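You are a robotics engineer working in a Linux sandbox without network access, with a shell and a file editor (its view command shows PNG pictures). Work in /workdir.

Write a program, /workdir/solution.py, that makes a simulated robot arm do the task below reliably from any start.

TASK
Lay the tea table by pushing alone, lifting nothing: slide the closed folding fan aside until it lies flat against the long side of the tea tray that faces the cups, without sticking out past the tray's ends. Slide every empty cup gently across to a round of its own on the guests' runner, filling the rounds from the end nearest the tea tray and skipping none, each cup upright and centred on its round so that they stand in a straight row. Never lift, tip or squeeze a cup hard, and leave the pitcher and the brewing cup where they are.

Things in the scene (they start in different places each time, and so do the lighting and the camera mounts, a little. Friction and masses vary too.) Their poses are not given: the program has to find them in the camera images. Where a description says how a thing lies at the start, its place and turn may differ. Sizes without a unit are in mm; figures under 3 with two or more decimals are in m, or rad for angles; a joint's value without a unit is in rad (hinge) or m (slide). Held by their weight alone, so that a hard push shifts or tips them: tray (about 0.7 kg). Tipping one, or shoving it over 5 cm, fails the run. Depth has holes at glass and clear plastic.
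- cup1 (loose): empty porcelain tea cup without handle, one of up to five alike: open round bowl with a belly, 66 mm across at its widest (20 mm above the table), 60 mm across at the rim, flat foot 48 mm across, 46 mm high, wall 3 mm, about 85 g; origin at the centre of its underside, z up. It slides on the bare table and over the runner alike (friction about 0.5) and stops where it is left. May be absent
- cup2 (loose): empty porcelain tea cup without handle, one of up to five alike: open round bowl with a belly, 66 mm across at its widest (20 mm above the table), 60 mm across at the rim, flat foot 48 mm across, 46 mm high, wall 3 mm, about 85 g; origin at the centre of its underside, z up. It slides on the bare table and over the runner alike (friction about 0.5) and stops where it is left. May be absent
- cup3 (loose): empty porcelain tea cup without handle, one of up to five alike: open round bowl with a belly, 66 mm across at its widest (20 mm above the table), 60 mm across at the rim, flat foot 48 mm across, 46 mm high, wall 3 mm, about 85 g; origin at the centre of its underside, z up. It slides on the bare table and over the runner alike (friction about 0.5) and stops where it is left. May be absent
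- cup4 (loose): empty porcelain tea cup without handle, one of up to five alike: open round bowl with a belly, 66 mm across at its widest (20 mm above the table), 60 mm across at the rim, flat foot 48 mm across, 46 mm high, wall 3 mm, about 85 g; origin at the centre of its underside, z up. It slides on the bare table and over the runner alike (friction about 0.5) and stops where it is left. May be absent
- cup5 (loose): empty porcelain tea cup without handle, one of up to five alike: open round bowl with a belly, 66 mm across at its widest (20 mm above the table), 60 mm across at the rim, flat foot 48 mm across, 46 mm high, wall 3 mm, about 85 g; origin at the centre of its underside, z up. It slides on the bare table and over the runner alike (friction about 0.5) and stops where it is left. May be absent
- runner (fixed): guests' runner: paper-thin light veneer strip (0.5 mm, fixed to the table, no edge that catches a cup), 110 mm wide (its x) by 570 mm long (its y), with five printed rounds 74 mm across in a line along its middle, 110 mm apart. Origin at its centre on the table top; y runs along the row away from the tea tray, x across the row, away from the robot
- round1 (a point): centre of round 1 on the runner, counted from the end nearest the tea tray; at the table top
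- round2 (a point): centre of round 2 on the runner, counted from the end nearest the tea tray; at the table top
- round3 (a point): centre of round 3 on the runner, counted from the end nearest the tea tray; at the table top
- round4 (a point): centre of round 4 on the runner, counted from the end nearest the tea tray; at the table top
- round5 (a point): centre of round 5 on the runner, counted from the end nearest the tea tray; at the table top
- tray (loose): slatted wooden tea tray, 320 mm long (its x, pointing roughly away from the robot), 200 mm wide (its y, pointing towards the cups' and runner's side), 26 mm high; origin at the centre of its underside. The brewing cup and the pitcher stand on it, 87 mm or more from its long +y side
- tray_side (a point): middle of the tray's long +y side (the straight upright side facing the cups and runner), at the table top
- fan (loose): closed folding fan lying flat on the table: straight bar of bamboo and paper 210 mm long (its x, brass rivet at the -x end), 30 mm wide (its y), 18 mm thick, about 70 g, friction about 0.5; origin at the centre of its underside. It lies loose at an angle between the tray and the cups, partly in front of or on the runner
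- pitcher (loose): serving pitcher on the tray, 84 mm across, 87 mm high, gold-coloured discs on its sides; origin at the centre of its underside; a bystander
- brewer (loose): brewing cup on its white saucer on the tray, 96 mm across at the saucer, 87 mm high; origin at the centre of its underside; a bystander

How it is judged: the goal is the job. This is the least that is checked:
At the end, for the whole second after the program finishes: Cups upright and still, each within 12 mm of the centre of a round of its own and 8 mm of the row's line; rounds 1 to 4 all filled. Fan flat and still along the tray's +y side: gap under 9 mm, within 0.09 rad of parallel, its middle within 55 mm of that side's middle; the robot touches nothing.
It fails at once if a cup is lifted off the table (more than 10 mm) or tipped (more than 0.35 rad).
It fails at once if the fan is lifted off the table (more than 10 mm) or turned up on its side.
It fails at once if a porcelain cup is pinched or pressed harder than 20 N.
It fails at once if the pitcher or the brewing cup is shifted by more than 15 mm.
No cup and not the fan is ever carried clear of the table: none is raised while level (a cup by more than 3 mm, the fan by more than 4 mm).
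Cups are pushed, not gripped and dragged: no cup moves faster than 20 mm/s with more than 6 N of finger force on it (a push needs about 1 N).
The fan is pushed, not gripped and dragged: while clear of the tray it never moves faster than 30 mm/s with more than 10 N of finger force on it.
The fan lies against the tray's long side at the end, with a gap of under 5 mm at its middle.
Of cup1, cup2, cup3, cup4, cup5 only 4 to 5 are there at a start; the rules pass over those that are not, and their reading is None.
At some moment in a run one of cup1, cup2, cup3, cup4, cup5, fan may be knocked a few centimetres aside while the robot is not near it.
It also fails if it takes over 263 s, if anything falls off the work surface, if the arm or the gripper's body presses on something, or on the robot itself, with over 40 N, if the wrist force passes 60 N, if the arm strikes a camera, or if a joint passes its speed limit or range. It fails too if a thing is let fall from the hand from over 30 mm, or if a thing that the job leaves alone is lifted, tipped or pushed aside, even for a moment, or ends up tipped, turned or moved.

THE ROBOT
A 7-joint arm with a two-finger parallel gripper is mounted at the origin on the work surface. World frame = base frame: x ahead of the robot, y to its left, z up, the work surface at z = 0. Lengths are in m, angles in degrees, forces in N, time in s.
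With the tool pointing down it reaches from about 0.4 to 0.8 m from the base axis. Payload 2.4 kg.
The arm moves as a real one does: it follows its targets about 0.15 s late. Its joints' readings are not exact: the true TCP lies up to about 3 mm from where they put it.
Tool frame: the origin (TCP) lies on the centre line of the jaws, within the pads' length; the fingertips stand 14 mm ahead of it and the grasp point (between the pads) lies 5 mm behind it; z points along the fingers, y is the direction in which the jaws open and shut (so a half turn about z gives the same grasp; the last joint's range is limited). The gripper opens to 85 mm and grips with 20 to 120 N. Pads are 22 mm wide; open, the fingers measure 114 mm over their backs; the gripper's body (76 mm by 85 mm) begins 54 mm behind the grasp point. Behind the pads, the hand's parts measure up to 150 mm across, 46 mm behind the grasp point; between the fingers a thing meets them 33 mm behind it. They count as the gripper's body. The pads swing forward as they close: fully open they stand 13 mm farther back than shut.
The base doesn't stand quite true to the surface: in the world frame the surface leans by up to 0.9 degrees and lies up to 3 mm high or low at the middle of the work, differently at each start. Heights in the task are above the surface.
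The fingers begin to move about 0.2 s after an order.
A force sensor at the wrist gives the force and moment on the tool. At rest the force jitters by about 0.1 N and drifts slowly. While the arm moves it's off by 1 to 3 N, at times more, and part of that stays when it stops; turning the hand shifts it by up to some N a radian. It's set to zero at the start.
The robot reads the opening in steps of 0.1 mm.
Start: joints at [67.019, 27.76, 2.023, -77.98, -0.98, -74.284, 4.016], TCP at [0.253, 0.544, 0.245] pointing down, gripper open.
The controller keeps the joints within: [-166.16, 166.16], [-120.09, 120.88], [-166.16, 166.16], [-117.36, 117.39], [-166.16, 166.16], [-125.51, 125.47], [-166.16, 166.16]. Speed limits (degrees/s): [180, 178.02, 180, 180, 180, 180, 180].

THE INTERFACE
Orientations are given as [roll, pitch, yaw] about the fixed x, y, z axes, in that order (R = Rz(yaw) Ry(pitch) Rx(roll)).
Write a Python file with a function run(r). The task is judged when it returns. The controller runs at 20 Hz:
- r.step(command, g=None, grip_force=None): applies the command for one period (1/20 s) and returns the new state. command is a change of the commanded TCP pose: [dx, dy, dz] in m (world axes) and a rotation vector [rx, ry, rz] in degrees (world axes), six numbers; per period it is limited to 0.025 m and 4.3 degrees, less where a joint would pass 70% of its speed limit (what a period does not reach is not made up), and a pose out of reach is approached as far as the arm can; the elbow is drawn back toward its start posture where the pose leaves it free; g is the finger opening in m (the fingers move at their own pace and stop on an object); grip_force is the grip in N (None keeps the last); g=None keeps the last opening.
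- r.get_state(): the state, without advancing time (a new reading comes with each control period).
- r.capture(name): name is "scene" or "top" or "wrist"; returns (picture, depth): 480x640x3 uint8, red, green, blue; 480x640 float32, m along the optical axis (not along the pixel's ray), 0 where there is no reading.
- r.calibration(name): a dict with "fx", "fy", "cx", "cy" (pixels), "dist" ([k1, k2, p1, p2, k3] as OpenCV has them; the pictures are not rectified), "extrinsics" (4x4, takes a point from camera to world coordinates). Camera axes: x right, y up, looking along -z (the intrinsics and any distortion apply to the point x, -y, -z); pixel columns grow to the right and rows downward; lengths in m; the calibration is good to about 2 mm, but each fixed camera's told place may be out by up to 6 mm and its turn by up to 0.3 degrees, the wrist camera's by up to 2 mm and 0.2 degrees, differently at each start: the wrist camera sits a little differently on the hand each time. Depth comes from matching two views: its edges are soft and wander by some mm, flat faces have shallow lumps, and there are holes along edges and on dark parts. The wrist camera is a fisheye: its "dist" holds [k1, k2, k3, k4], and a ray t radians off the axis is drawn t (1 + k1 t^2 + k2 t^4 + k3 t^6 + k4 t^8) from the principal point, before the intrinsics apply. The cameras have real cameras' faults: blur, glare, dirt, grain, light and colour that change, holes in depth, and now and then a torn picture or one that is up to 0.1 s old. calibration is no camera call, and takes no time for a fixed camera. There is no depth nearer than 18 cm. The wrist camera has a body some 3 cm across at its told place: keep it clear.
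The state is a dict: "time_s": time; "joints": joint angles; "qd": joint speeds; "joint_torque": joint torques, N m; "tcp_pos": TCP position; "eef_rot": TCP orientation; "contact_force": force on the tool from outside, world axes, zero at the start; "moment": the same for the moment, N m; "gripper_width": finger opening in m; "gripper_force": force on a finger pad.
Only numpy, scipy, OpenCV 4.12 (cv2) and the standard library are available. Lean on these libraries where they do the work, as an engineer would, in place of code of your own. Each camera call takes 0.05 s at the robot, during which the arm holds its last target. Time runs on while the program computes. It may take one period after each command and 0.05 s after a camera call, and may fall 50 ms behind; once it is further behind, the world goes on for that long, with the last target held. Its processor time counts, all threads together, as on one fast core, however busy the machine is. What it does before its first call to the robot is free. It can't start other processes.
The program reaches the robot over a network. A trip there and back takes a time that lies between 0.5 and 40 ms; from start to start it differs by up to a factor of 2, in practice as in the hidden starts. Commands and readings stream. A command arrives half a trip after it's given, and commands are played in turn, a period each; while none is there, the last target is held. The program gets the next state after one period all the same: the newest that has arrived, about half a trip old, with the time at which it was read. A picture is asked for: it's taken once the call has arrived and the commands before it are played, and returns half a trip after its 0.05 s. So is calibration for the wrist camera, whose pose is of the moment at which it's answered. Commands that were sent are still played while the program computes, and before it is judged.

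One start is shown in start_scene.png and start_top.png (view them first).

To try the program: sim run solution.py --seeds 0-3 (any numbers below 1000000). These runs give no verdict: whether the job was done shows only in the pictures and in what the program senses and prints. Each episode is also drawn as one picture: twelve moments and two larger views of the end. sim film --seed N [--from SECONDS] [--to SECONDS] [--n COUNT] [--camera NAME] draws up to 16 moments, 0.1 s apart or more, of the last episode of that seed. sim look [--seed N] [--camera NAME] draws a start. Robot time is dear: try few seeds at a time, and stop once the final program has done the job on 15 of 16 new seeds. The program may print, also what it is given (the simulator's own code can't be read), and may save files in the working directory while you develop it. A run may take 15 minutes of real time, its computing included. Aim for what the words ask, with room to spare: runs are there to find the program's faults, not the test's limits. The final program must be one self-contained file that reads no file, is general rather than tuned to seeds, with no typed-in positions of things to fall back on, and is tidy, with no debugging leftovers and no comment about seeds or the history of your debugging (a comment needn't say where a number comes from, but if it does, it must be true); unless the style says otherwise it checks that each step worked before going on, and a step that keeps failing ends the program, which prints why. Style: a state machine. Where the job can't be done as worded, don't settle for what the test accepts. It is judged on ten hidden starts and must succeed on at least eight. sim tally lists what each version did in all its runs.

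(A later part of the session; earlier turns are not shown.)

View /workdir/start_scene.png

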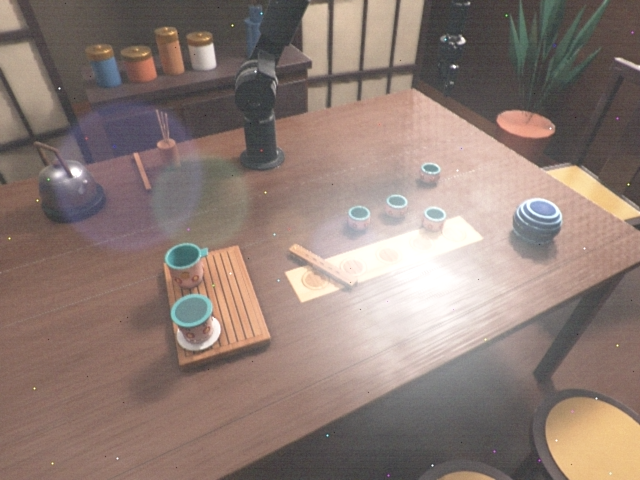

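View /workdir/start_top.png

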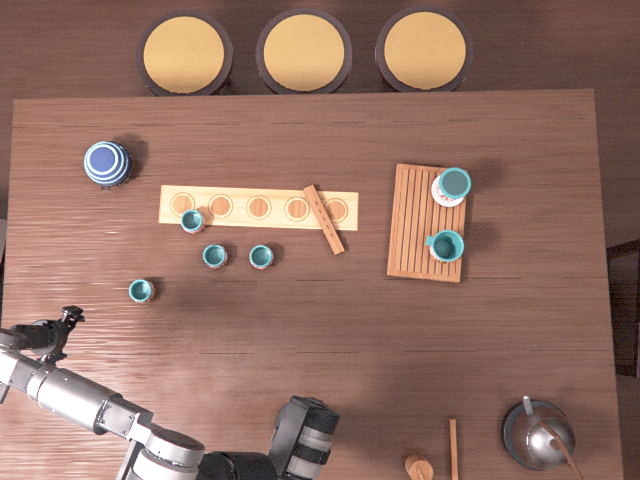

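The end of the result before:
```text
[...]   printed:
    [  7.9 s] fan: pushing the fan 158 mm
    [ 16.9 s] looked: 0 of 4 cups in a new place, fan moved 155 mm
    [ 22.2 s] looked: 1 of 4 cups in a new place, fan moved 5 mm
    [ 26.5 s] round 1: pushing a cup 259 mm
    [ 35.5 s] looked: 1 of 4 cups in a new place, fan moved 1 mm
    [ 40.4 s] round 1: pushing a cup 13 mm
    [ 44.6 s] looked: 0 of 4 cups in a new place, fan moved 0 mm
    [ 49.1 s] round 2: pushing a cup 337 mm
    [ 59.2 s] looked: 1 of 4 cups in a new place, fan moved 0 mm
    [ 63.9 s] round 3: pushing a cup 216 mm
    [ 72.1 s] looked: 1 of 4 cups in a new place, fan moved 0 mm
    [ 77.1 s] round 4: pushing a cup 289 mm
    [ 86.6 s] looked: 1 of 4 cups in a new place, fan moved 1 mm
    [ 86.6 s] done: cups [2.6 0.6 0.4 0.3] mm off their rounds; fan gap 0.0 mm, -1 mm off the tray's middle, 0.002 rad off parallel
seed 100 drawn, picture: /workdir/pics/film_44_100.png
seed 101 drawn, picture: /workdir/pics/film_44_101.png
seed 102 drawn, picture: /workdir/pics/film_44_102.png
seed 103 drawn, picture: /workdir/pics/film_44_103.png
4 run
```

```bash
cd /workdir; sim film --seed 100 --from 7 --to 44 --n 16 --camera top; cp pics/$(ls -t pics | head -1) c.png
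```

View /workdir/c.png

```text
picture: /workdir/pics/part_1_100.png
```

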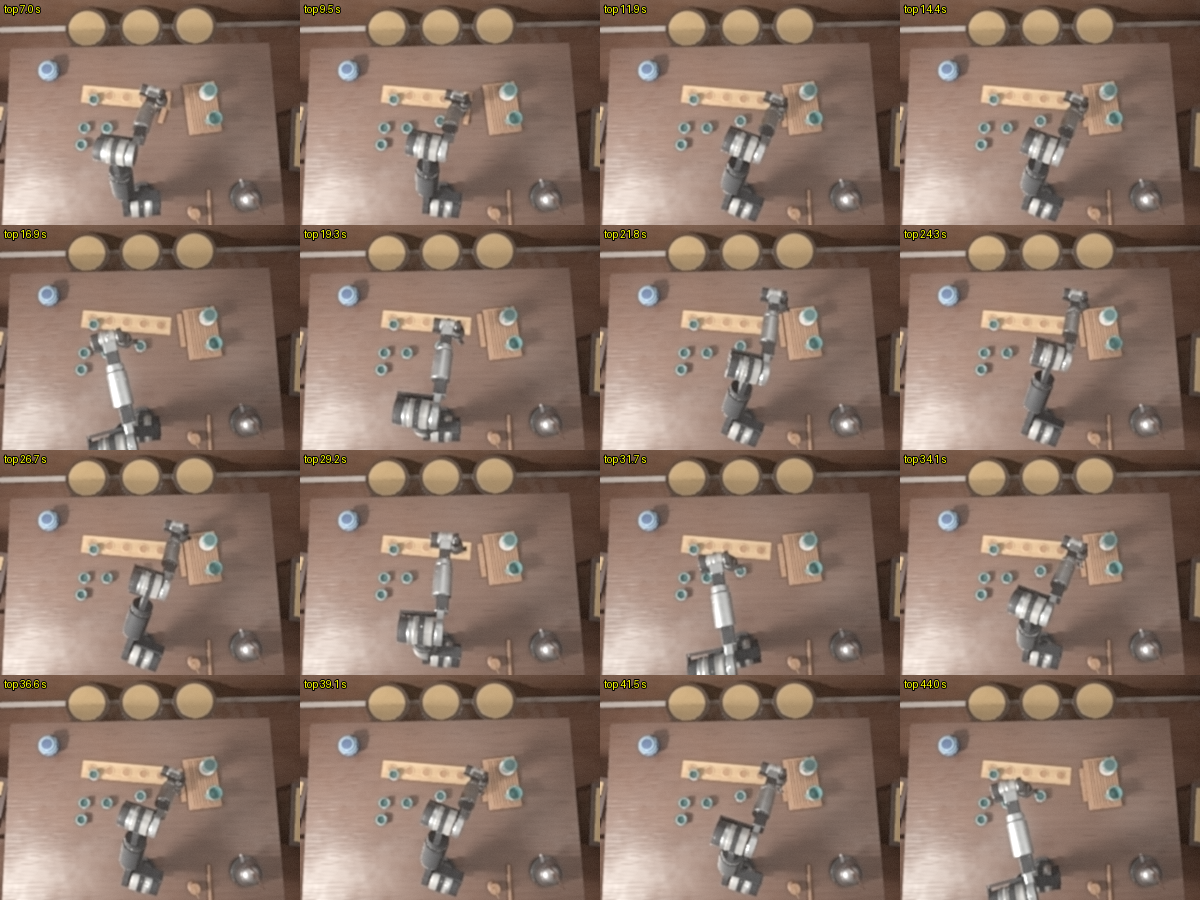

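```bash
cd /workdir; sim film --seed 100 --from 14.2 --to 16.6 --n 9 --camera scene; cp pics/$(ls -t pics | head -1) c.png; sim run solution.py --seeds 104-107 | grep -v "1 of . cups in a new place, fan moved [01] mm"
```

View /workdir/c.png

```text
picture: /workdir/pics/part_2_100.png
seed 104: ran (77.79 s, 4.72 s of it while the program computed)
  peaks (forces smoothed over 0.04 s; joint_speed as a share of its limit): {'wrist_N': 3.93, 'joint_speed': 0.49}
  printed:
    [  8.6 s] fan: pushing the fan 108 mm
    [ 17.0 s] looked: 0 of 4 cups in a new place, fan moved 107 mm
    [ 22.7 s] looked: 0 of 4 cups in a new place, fan moved 4 mm
    [ 27.1 s] round 1: pushing a cup 170 mm
    [ 34.4 s] looked: 2 of 4 cups in a new place, fan moved 1 mm
    [ 38.9 s] round 2: pushing a cup 289 mm
    [ 52.9 s] round 3: pushing a cup 269 mm
    [ 67.0 s] round 4: pushing a cup 208 mm
    [ 75.6 s] done: cups [2.8 0.8 1.6 2.2] mm off their rounds; fan gap -0.2 mm, -1 mm off the tray's middle, 0.001 rad off parallel
seed 105: ran (88.7 s, 6.24 s of it while the program computed)
  peaks (forces smoothed over 0.04 s; joint_speed as a share of its limit): {'wrist_N': 3.84, 'joint_speed': 0.45}
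  printed:
    [  8.4 s] fan: pushing the fan 180 mm
    [ 17.9 s] looked: 0 of 5 cups in a new place, fan moved 174 mm
    [ 23.5 s] looked: 0 of 5 cups in a new place, fan moved 4 mm
    [ 28.3 s] round 1: pushing a cup 163 mm
    [ 35.6 s] looked: 2 of 5 cups in a new place, fan moved 0 mm
    [ 40.3 s] round 2: pushing a cup 179 mm
    [ 52.5 s] round 3: pushing a cup 258 mm
    [ 66.2 s] round 4: pushing a cup 313 mm
    [ 80.9 s] round 5: pushing a cup 36 mm
    [ 86.2 s] done: cups [1.8 1.6 2.  2.7 0.9] mm off their rounds; fan gap -0.5 mm, -1 mm off the tray's middle, 0.000 rad off parallel
seed 106: ran (89.58 s, 5.88 s of it while the program computed)
  peaks (forces smoothed over 0.04 s; joint_speed as a share of its limit): {'wrist_N': 2.34, 'joint_speed': 0.47}
  printed:
    [  8.2 s] fan: pushing the fan 56 mm
    [ 16.0 s] looked: 0 of 4 cups in a new place, fan moved 53 mm
    [ 21.8 s] looked: 0 of 4 cups in a new place, fan moved 2 mm
    [ 26.2 s] round 1: pushing a cup 220 mm
    [ 39.0 s] round 2: pushing a cup 374 mm
    [ 49.7 s] looked: 2 of 4 cups in a new place, fan moved 1 mm
    [ 54.5 s] round 3: pushing a cup 109 mm
    [ 66.2 s] round 3: pushing a cup 163 mm
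    [ 79.2 s] round 4: pushing a cup 185 mm
    [ 87.2 s] done: cups [1.3 0.9 1.7 1.2] mm off their rounds; fan gap -0.3 mm, -13 mm off the tray's middle, 0.001 rad off parallel
seed 107: ran (96.11 s, 5.96 s of it while the program computed)
  peaks (forces smoothed over 0.04 s; joint_speed as a share of its limit): {'wrist_N': 3.11, 'joint_speed': 0.53}
  printed:
    [  8.6 s] fan: pushing the fan 220 mm
    [ 18.6 s] looked: 0 of 5 cups in a new place, fan moved 219 mm
    [ 23.9 s] looked: 0 of 5 cups in a new place, fan moved 4 mm
    [ 29.0 s] round 1: pushing a cup 328 mm
    [ 43.9 s] round 2: pushing a cup 331 mm
    [ 54.0 s] looked: 2 of 5 cups in a new place, fan moved 1 mm
    [ 58.9 s] round 3: pushing a cup 325 mm
    [ 73.8 s] round 4: pushing a cup 296 mm
    [ 88.3 s] round 5: pushing a cup 57 mm
    [ 94.0 s] done: cups [2.9 1.8 0.3 1.3 2.9] mm off their rounds; fan gap 0.0 mm, 1 mm off the tray's middle, 0.002 rad off parallel
seed 104 drawn, picture: /workdir/pics/film_48_104.png
seed 105 drawn, picture: /workdir/pics/film_48_105.png
seed 106 drawn, picture: /workdir/pics/film_48_106.png
seed 107 drawn, picture: /workdir/pics/film_48_107.png
4 run
```

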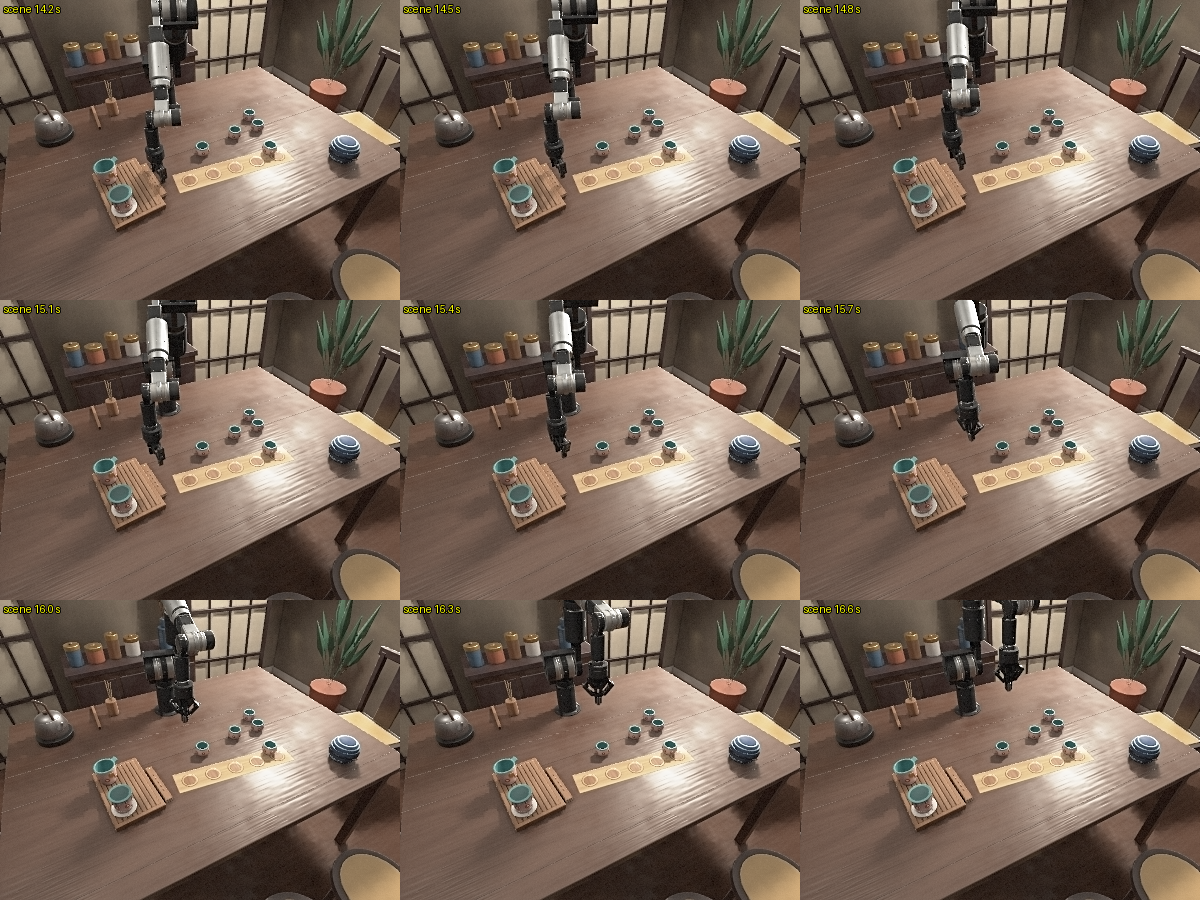

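```bash
cd /workdir; for s in 108-111 112-115; do sim run solution.py --seeds $s | grep -v "1 of . cups in a new place, fan moved [01] mm"; done; sim tally; python3 - <<'E'
import cv2,glob,numpy as np
o=[]
for s in range(100,116):
    im=cv2.imread(glob.glob(f'pics/film_*_{s}.png')[-1])[675:,:600]; im=im[:300].copy(); cv2.putText(im,str(s),(500,30),0,1,(0,255,0),2); o.append(im)
o+=[o[0]*0]*2
cv2.imwrite('a.png',np.vstack([np.hstack(o[i:i+3]) for i in range(0,18,3)]))
E
```

View /workdir/a.png

```text
seed 108: ran (107.62 s, 7.79 s of it while the program computed)
  peaks (forces smoothed over 0.04 s; joint_speed as a share of its limit): {'wrist_N': 3.62, 'joint_speed': 0.43}
  printed:
    [  7.2 s] fan: pushing the fan 195 mm
    [ 16.8 s] looked: 0 of 5 cups in a new place, fan moved 194 mm
    [ 22.3 s] looked: 0 of 5 cups in a new place, fan moved 4 mm
    [ 26.7 s] round 1: pushing a cup 228 mm
    [ 39.9 s] round 1: pushing a cup 13 mm
    [ 48.5 s] round 2: pushing a cup 231 mm
    [ 62.3 s] round 2: pushing a cup 44 mm
    [ 73.0 s] round 3: pushing a cup 275 mm
    [ 86.7 s] round 4: pushing a cup 96 mm
    [ 97.9 s] round 5: pushing a cup 159 mm
    [105.4 s] done: cups [0.7 0.3 0.5 0.1 1.7] mm off their rounds; fan gap -0.2 mm, 2 mm off the tray's middle, -0.001 rad off parallel
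seed 109: ran (99.37 s, 6.6 s of it while the program computed)
  peaks (forces smoothed over 0.04 s; joint_speed as a share of its limit): {'wrist_N': 3.89, 'joint_speed': 0.55}
  printed:
    [  7.6 s] fan: pushing the fan 81 mm
    [ 14.7 s] looked: 0 of 4 cups in a new place, fan moved 79 mm
    [ 20.4 s] looked: 0 of 4 cups in a new place, fan moved 5 mm
    [ 25.3 s] round 1: pushing a cup 231 mm
    [ 38.6 s] round 2: pushing a cup 79 mm
    [ 49.7 s] round 1: pushing a cup 12 mm
    [ 53.9 s] looked: 0 of 4 cups in a new place, fan moved 1 mm
    [ 58.5 s] round 2: pushing a cup 309 mm
    [ 73.1 s] round 3: pushing a cup 267 mm
    [ 87.6 s] round 4: pushing a cup 305 mm
    [ 97.2 s] done: cups [2.7 0.5 2.3 1.1] mm off their rounds; fan gap -0.2 mm, 0 mm off the tray's middle, 0.001 rad off parallel
seed 110: ran (109.45 s, 6.72 s of it while the program computed)
  peaks (forces smoothed over 0.04 s; joint_speed as a share of its limit): {'wrist_N': 3.3, 'joint_speed': 0.51}
  printed:
    [  7.5 s] fan: pushing the fan 325 mm
    [ 19.4 s] looked: 0 of 5 cups in a new place, fan moved 318 mm
    [ 24.9 s] looked: 0 of 5 cups in a new place, fan moved 4 mm
    [ 29.4 s] round 1: pushing a cup 288 mm
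    [ 43.6 s] round 2: pushing a cup 282 mm
    [ 52.9 s] looked: 2 of 5 cups in a new place, fan moved 1 mm
    [ 57.9 s] round 3: pushing a cup 276 mm
    [ 72.5 s] round 4: pushing a cup 49 mm
    [ 83.1 s] round 4: pushing a cup 313 mm
    [ 98.1 s] round 5: pushing a cup 258 mm
    [107.2 s] done: cups [3.  1.3 1.6 2.  1.4] mm off their rounds; fan gap 0.1 mm, 5 mm off the tray's middle, -0.000 rad off parallel
seed 111: ran (98.81 s, 5.8 s of it while the program computed)
  peaks (forces smoothed over 0.04 s; joint_speed as a share of its limit): {'wrist_N': 3.63, 'joint_speed': 0.5}
  printed:
    [  8.0 s] fan: pushing the fan 331 mm
    [ 20.5 s] looked: 2 of 4 cups in a new place, fan moved 324 mm
    [ 25.7 s] looked: 0 of 4 cups in a new place, fan moved 3 mm
    [ 30.4 s] round 1: pushing a cup 109 mm
    [ 42.0 s] round 1: pushing a cup 448 mm
    [ 59.2 s] round 2: pushing a cup 288 mm
    [ 73.3 s] round 3: pushing a cup 301 mm
    [ 87.7 s] round 4: pushing a cup 249 mm
    [ 96.6 s] done: cups [1.8 1.2 0.7 0.8] mm off their rounds; fan gap -0.2 mm, 1 mm off the tray's middle, 0.001 rad off parallel
seed 108 drawn, picture: /workdir/pics/film_52_108.png
seed 109 drawn, picture: /workdir/pics/film_52_109.png
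seed 110 drawn, picture: /workdir/pics/film_52_110.png
seed 111 drawn, picture: /workdir/pics/film_52_111.png
4 run
seed 112: ran (103.32 s, 6.82 s of it while the program computed)
  peaks (forces smoothed over 0.04 s; joint_speed as a share of its limit): {'wrist_N': 3.7, 'joint_speed': 0.5}
  printed:
    [  7.5 s] fan: pushing the fan 127 mm
    [ 16.2 s] looked: 0 of 5 cups in a new place, fan moved 126 mm
    [ 21.9 s] looked: 0 of 5 cups in a new place, fan moved 3 mm
    [ 26.7 s] round 1: pushing a cup 243 mm
    [ 40.0 s] round 2: pushing a cup 49 mm
    [ 50.0 s] round 2: pushing a cup 300 mm
    [ 59.6 s] looked: 2 of 5 cups in a new place, fan moved 1 mm
    [ 64.3 s] round 3: pushing a cup 283 mm
    [ 78.3 s] round 4: pushing a cup 184 mm
    [ 91.5 s] round 5: pushing a cup 283 mm
    [101.0 s] done: cups [2.7 1.2 1.6 1.5 1.5] mm off their rounds; fan gap -0.3 mm, 2 mm off the tray's middle, 0.001 rad off parallel
seed 113: ran (103.76 s, 6.77 s of it while the program computed)
  peaks (forces smoothed over 0.04 s; joint_speed as a share of its limit): {'wrist_N': 3.35, 'joint_speed': 0.52}
  printed:
    [  7.2 s] fan: pushing the fan 205 mm
    [ 16.8 s] looked: 0 of 4 cups in a new place, fan moved 189 mm
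    [ 22.6 s] looked: 0 of 4 cups in a new place, fan moved 3 mm
    [ 27.0 s] round 1: pushing a cup 253 mm
    [ 40.4 s] round 2: pushing a cup 169 mm
    [ 52.8 s] round 2: pushing a cup 270 mm
    [ 67.1 s] round 3: pushing a cup 350 mm
    [ 83.0 s] round 4: pushing a cup 178 mm
    [ 96.8 s] round 1: pushing a cup 13 mm
    [101.4 s] looked: 0 of 4 cups in a new place, fan moved 1 mm
    [101.4 s] done: cups [2.5 2.1 1.2 0.9] mm off their rounds; fan gap -0.1 mm, 19 mm off the tray's middle, -0.001 rad off parallel
seed 114: ran (88.84 s, 5.23 s of it while the program computed)
  peaks (forces smoothed over 0.04 s; joint_speed as a share of its limit): {'wrist_N': 3.72, 'joint_speed': 0.48}
  printed:
    [  8.4 s] fan: pushing the fan 130 mm
    [ 17.5 s] looked: 1 of 4 cups in a new place, fan moved 126 mm
    [ 23.1 s] looked: 0 of 4 cups in a new place, fan moved 3 mm
    [ 27.6 s] round 1: pushing a cup 391 mm
    [ 43.7 s] round 2: pushing a cup 480 mm
    [ 61.0 s] round 3: pushing a cup 318 mm
    [ 76.4 s] round 4: pushing a cup 326 mm
    [ 86.6 s] done: cups [2.3 1.1 1.3 1.2] mm off their rounds; fan gap -0.3 mm, -3 mm off the tray's middle, -0.001 rad off parallel
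seed 115: ran (98.31 s, 6.76 s of it while the program computed)
  peaks (forces smoothed over 0.04 s; joint_speed as a share of its limit): {'wrist_N': 3.22, 'joint_speed': 0.51}
  printed:
    [  8.6 s] fan: pushing the fan 163 mm
    [ 18.4 s] looked: 0 of 4 cups in a new place, fan moved 156 mm
    [ 24.1 s] looked: 0 of 4 cups in a new place, fan moved 1 mm
    [ 28.4 s] round 1: pushing a cup 199 mm
    [ 41.0 s] round 1: pushing a cup 62 mm
    [ 51.2 s] round 2: pushing a cup 109 mm
    [ 61.9 s] round 2: pushing a cup 254 mm
    [ 75.3 s] round 3: pushing a cup 174 mm
    [ 87.7 s] round 4: pushing a cup 228 mm
    [ 96.0 s] done: cups [1.5 1.6 2.  0.7] mm off their rounds; fan gap -0.2 mm, -1 mm off the tray's middle, -0.001 rad off parallel
seed 112 drawn, picture: /workdir/pics/film_56_112.png
seed 113 drawn, picture: /workdir/pics/film_56_113.png
seed 114 drawn, picture: /workdir/pics/film_56_114.png
seed 115 drawn, picture: /workdir/pics/film_56_115.png
4 run
version 1, cap.py: 8 runs, on seeds 0-7; peak wrist force 0 N, highest fall 0 mm, largest shift of a thing to be left alone 0 mm
version 2, cap2.py: 4 runs, on seeds 0-3; peak wrist force 18 N, highest fall 0 mm, largest shift of a thing to be left alone 0 mm
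version 3, cap3.py: 16 runs, on seeds 10-25; peak wrist force 1 N, highest fall 0 mm, largest shift of a thing to be left alone 0 mm
version 4, cap4.py: 1 runs, on seeds 0; peak wrist force 0 N, highest fall 0 mm, largest shift of a thing to be left alone 0 mm
version 5, cap4.py: 1 runs, on seeds 0; peak wrist force 1 N, highest fall 0 mm, largest shift of a thing to be left alone 0 mm
version 6, dev.py: 2 runs, on seeds 10-11; peak wrist force 8 N, highest fall 0 mm, largest shift of a thing to be left alone 1 mm
version 7, dev.py: 4 runs, on seeds 12-15; peak wrist force 4 N, highest fall 0 mm, largest shift of a thing to be left alone 0 mm
version 8, dev.py: 2 runs, on seeds 12-13; peak wrist force 4 N, highest fall 0 mm, largest shift of a thing to be left alone 0 mm
version 9, f1.py: 1 runs, on seeds 16; peak wrist force 3 N, highest fall 0 mm, largest shift of a thing to be left alone 0 mm
version 10, f2.py: 1 runs, on seeds 17; peak wrist force 4 N, highest fall 0 mm, largest shift of a thing to be left alone 0 mm
version 11, solution.py as it stands: 16 runs, on seeds 100-115; peak wrist force 4 N, highest fall 0 mm, largest shift of a thing to be left alone 1 mm
```

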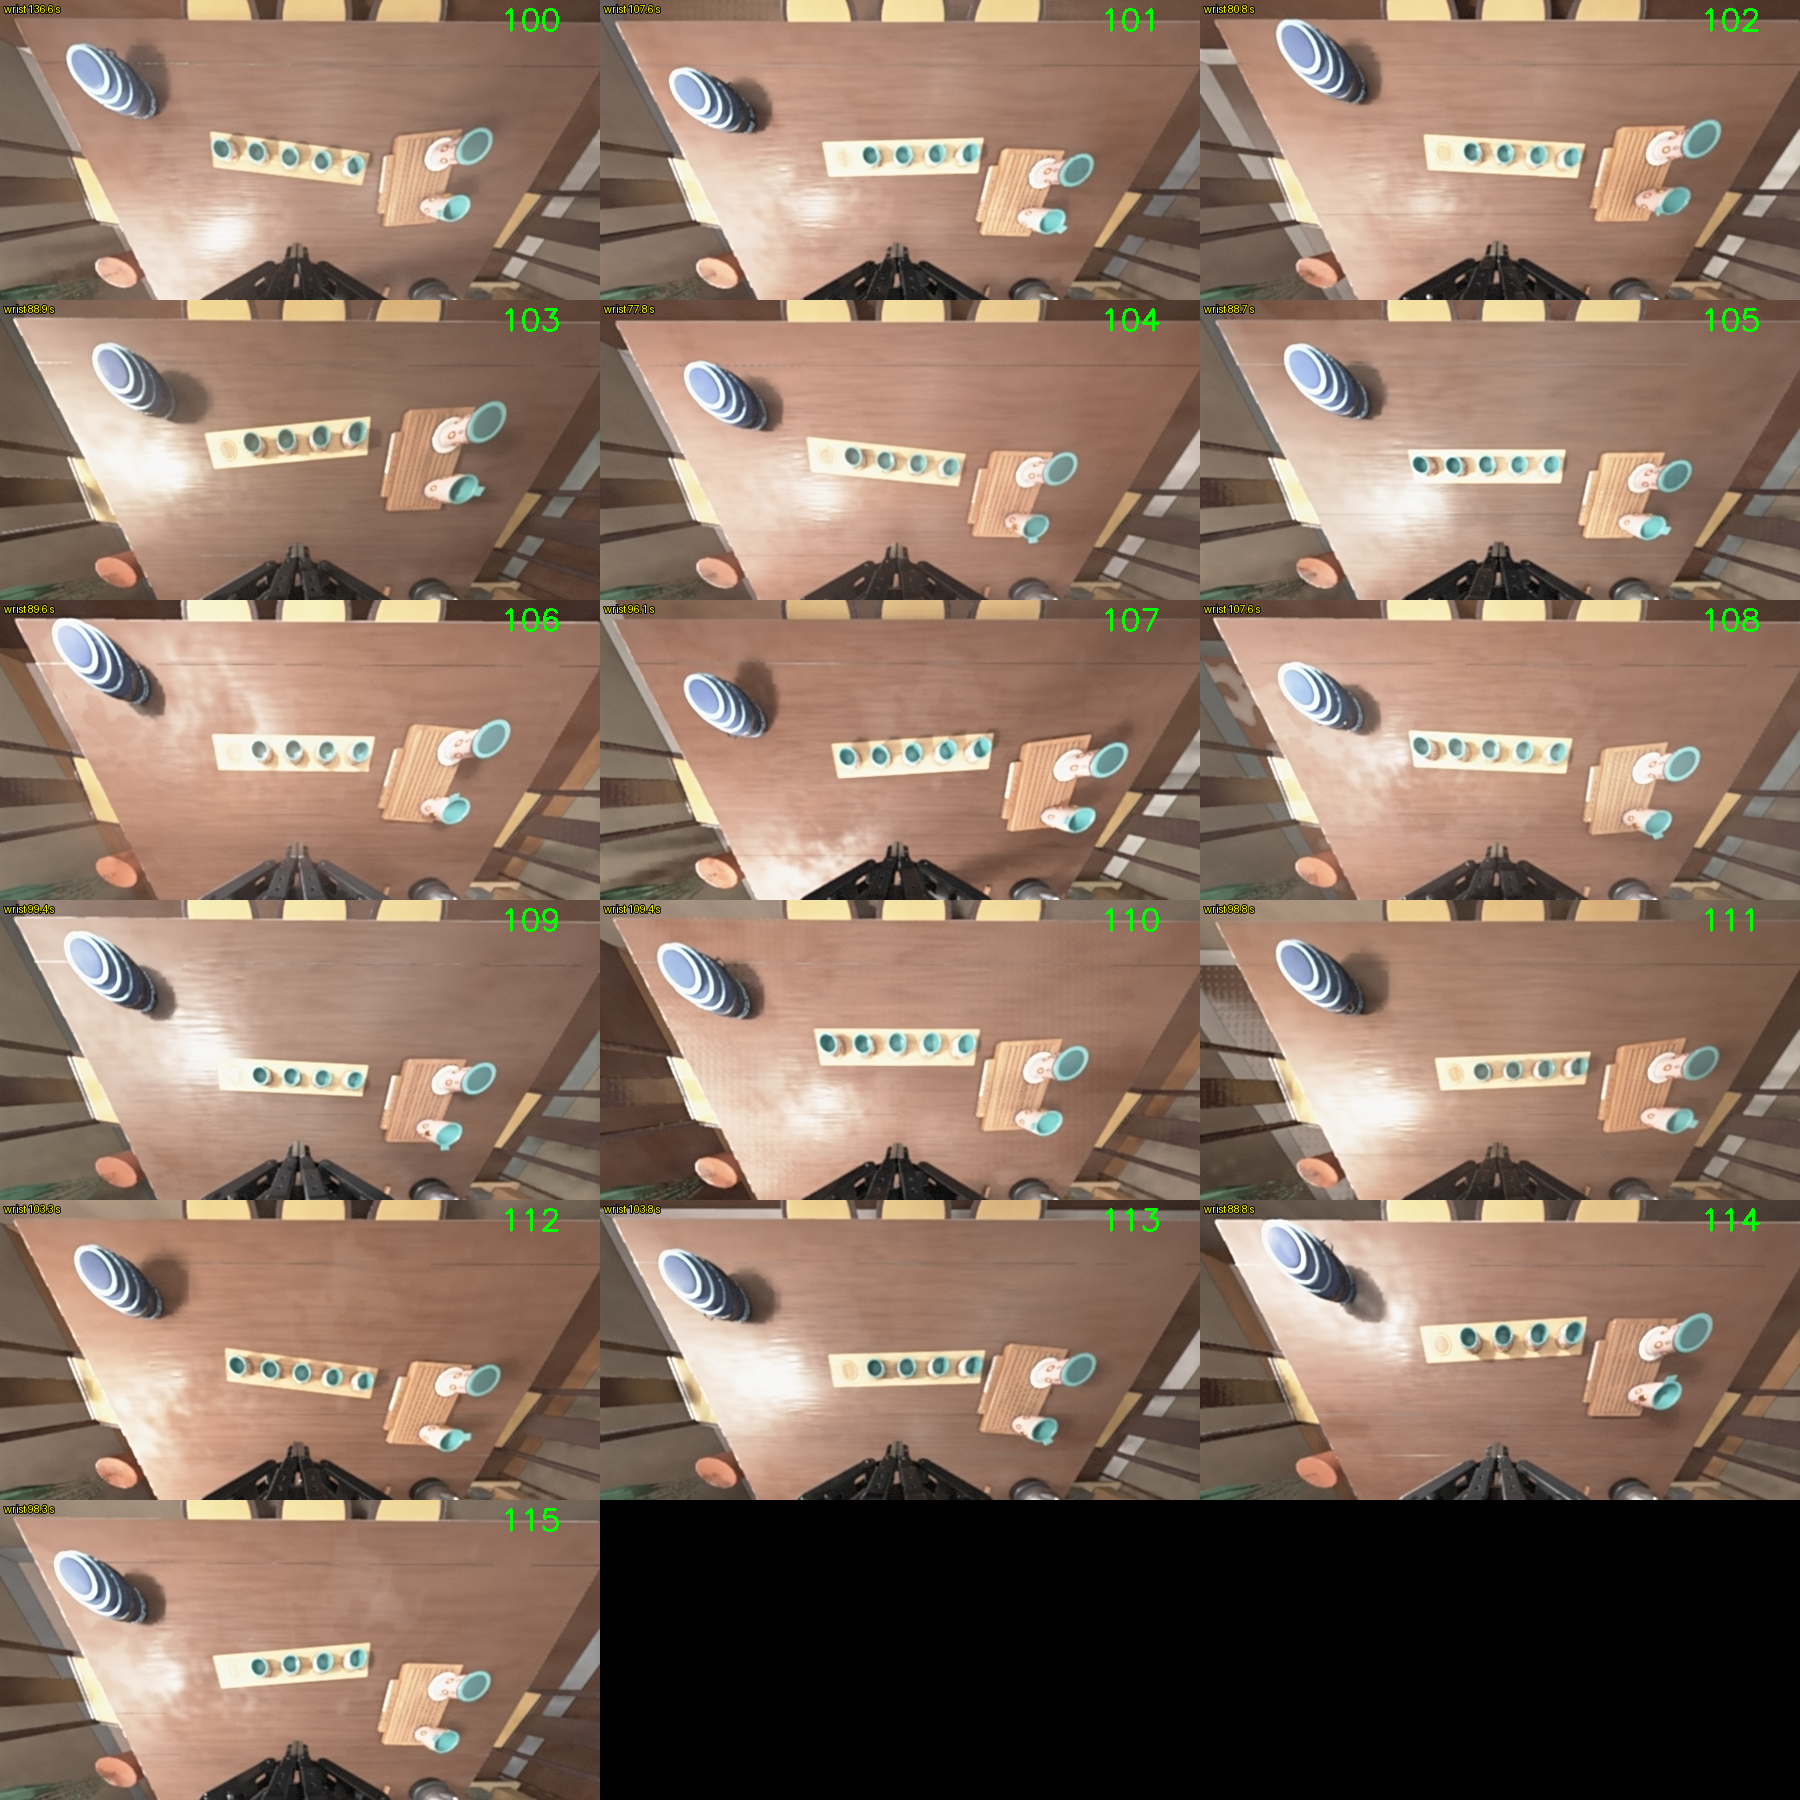

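```bash
cd /workdir; i=0; for a in "115 31 37" "108 52 58" "111 8 20"; do set -- $a; p=$(sim film --seed $1 --from $2 --to $3 --n 9 --camera scene | awk '{print $2}'); cp $p k$i.png; i=$((i+1)); done; grep -n -i "seed\|DBG\|pickle\|open(" solution.py; wc -l solution.py
```

View /workdir/k0.png

View /workdir/k1.png

View /workdir/k2.png

```text
955 solution.py
```

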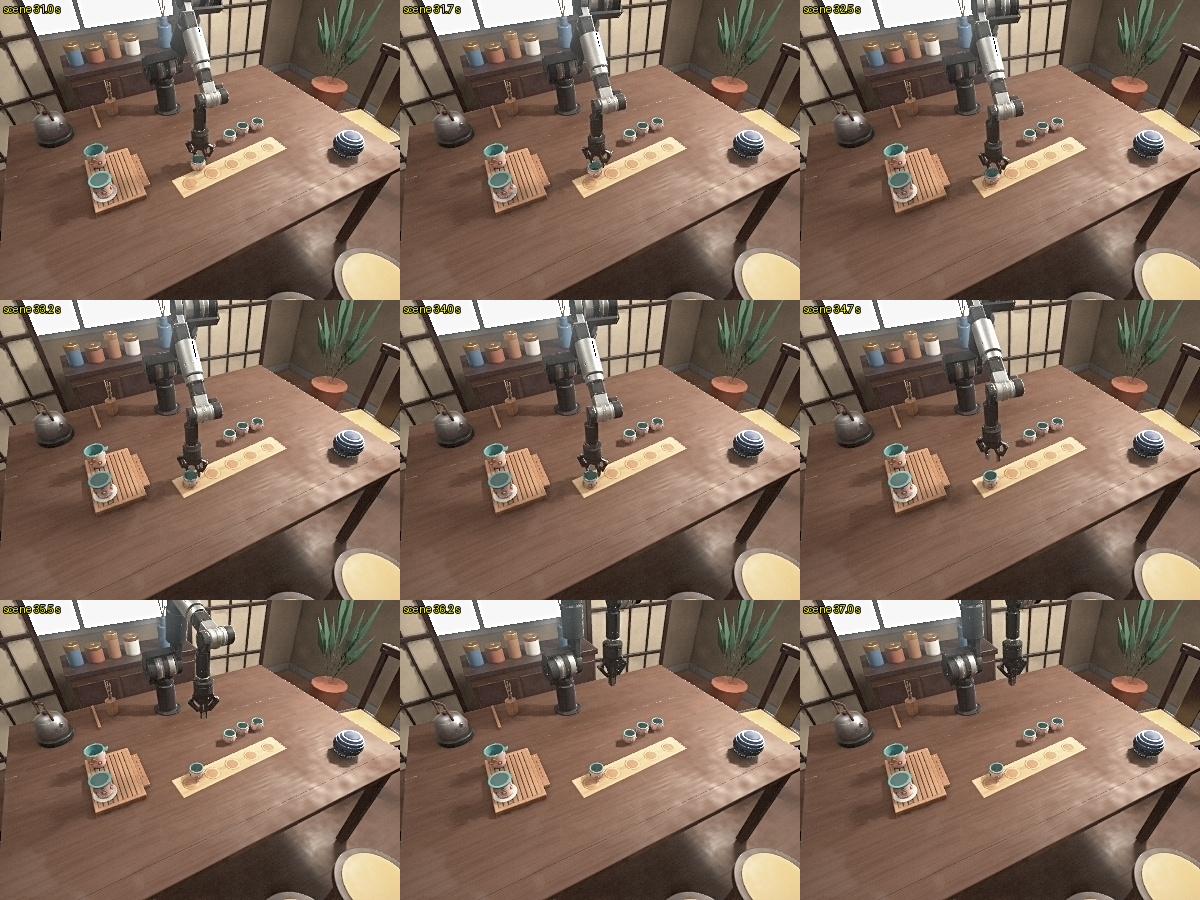

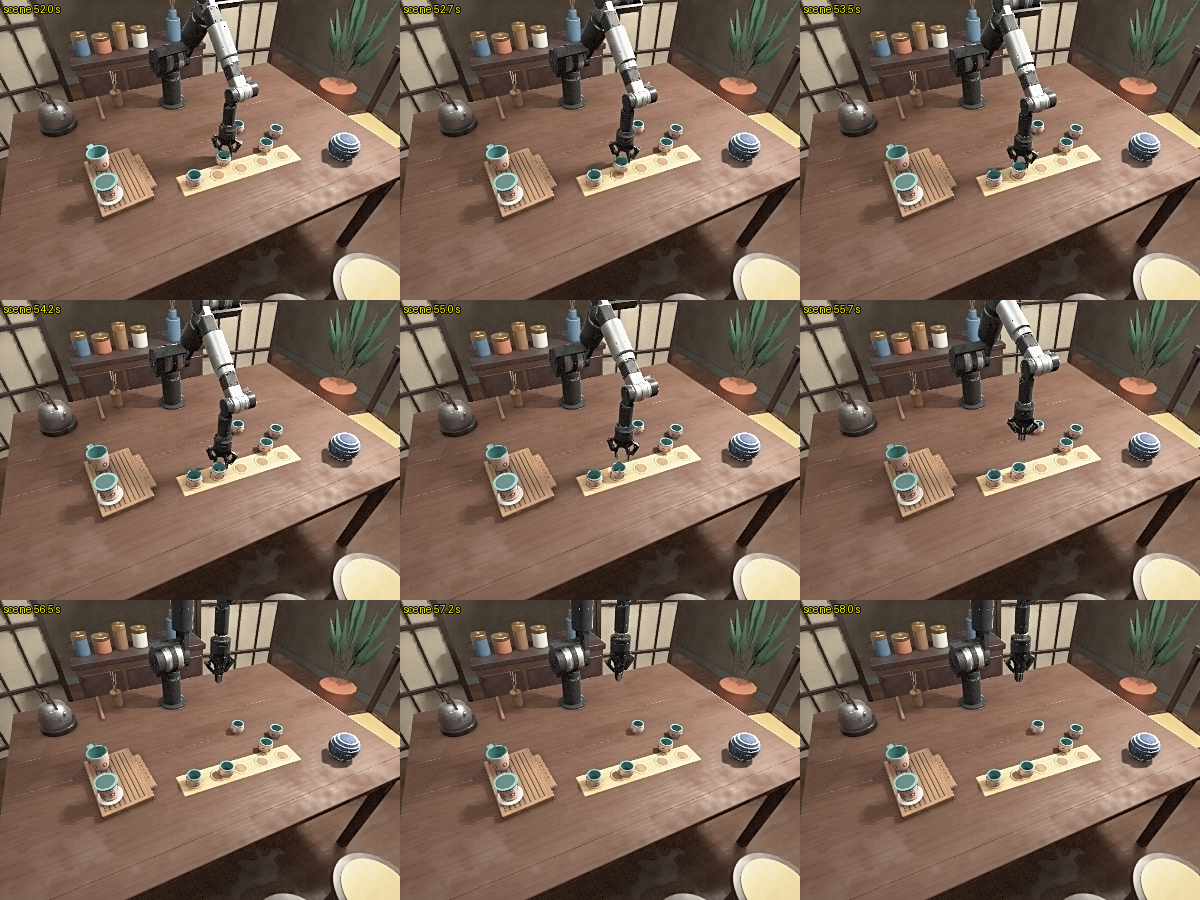

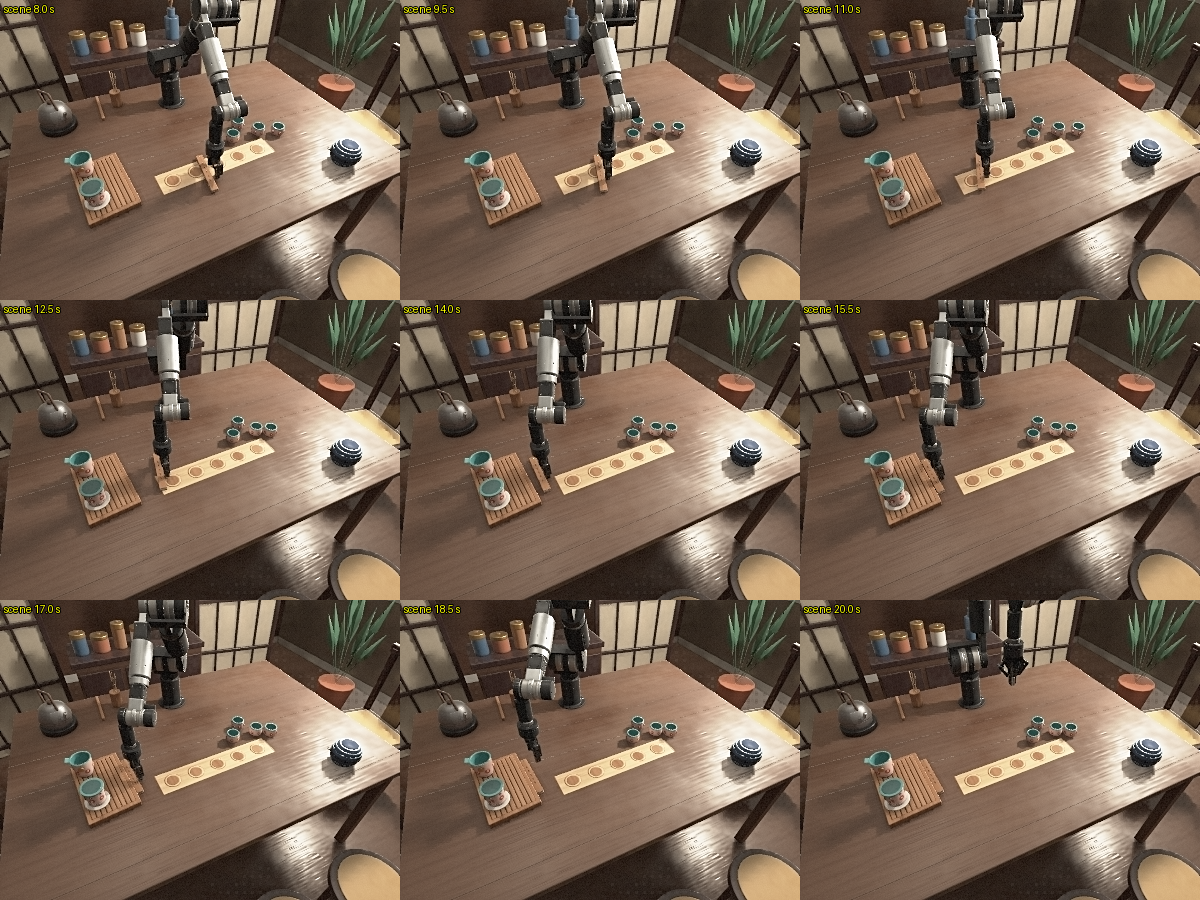

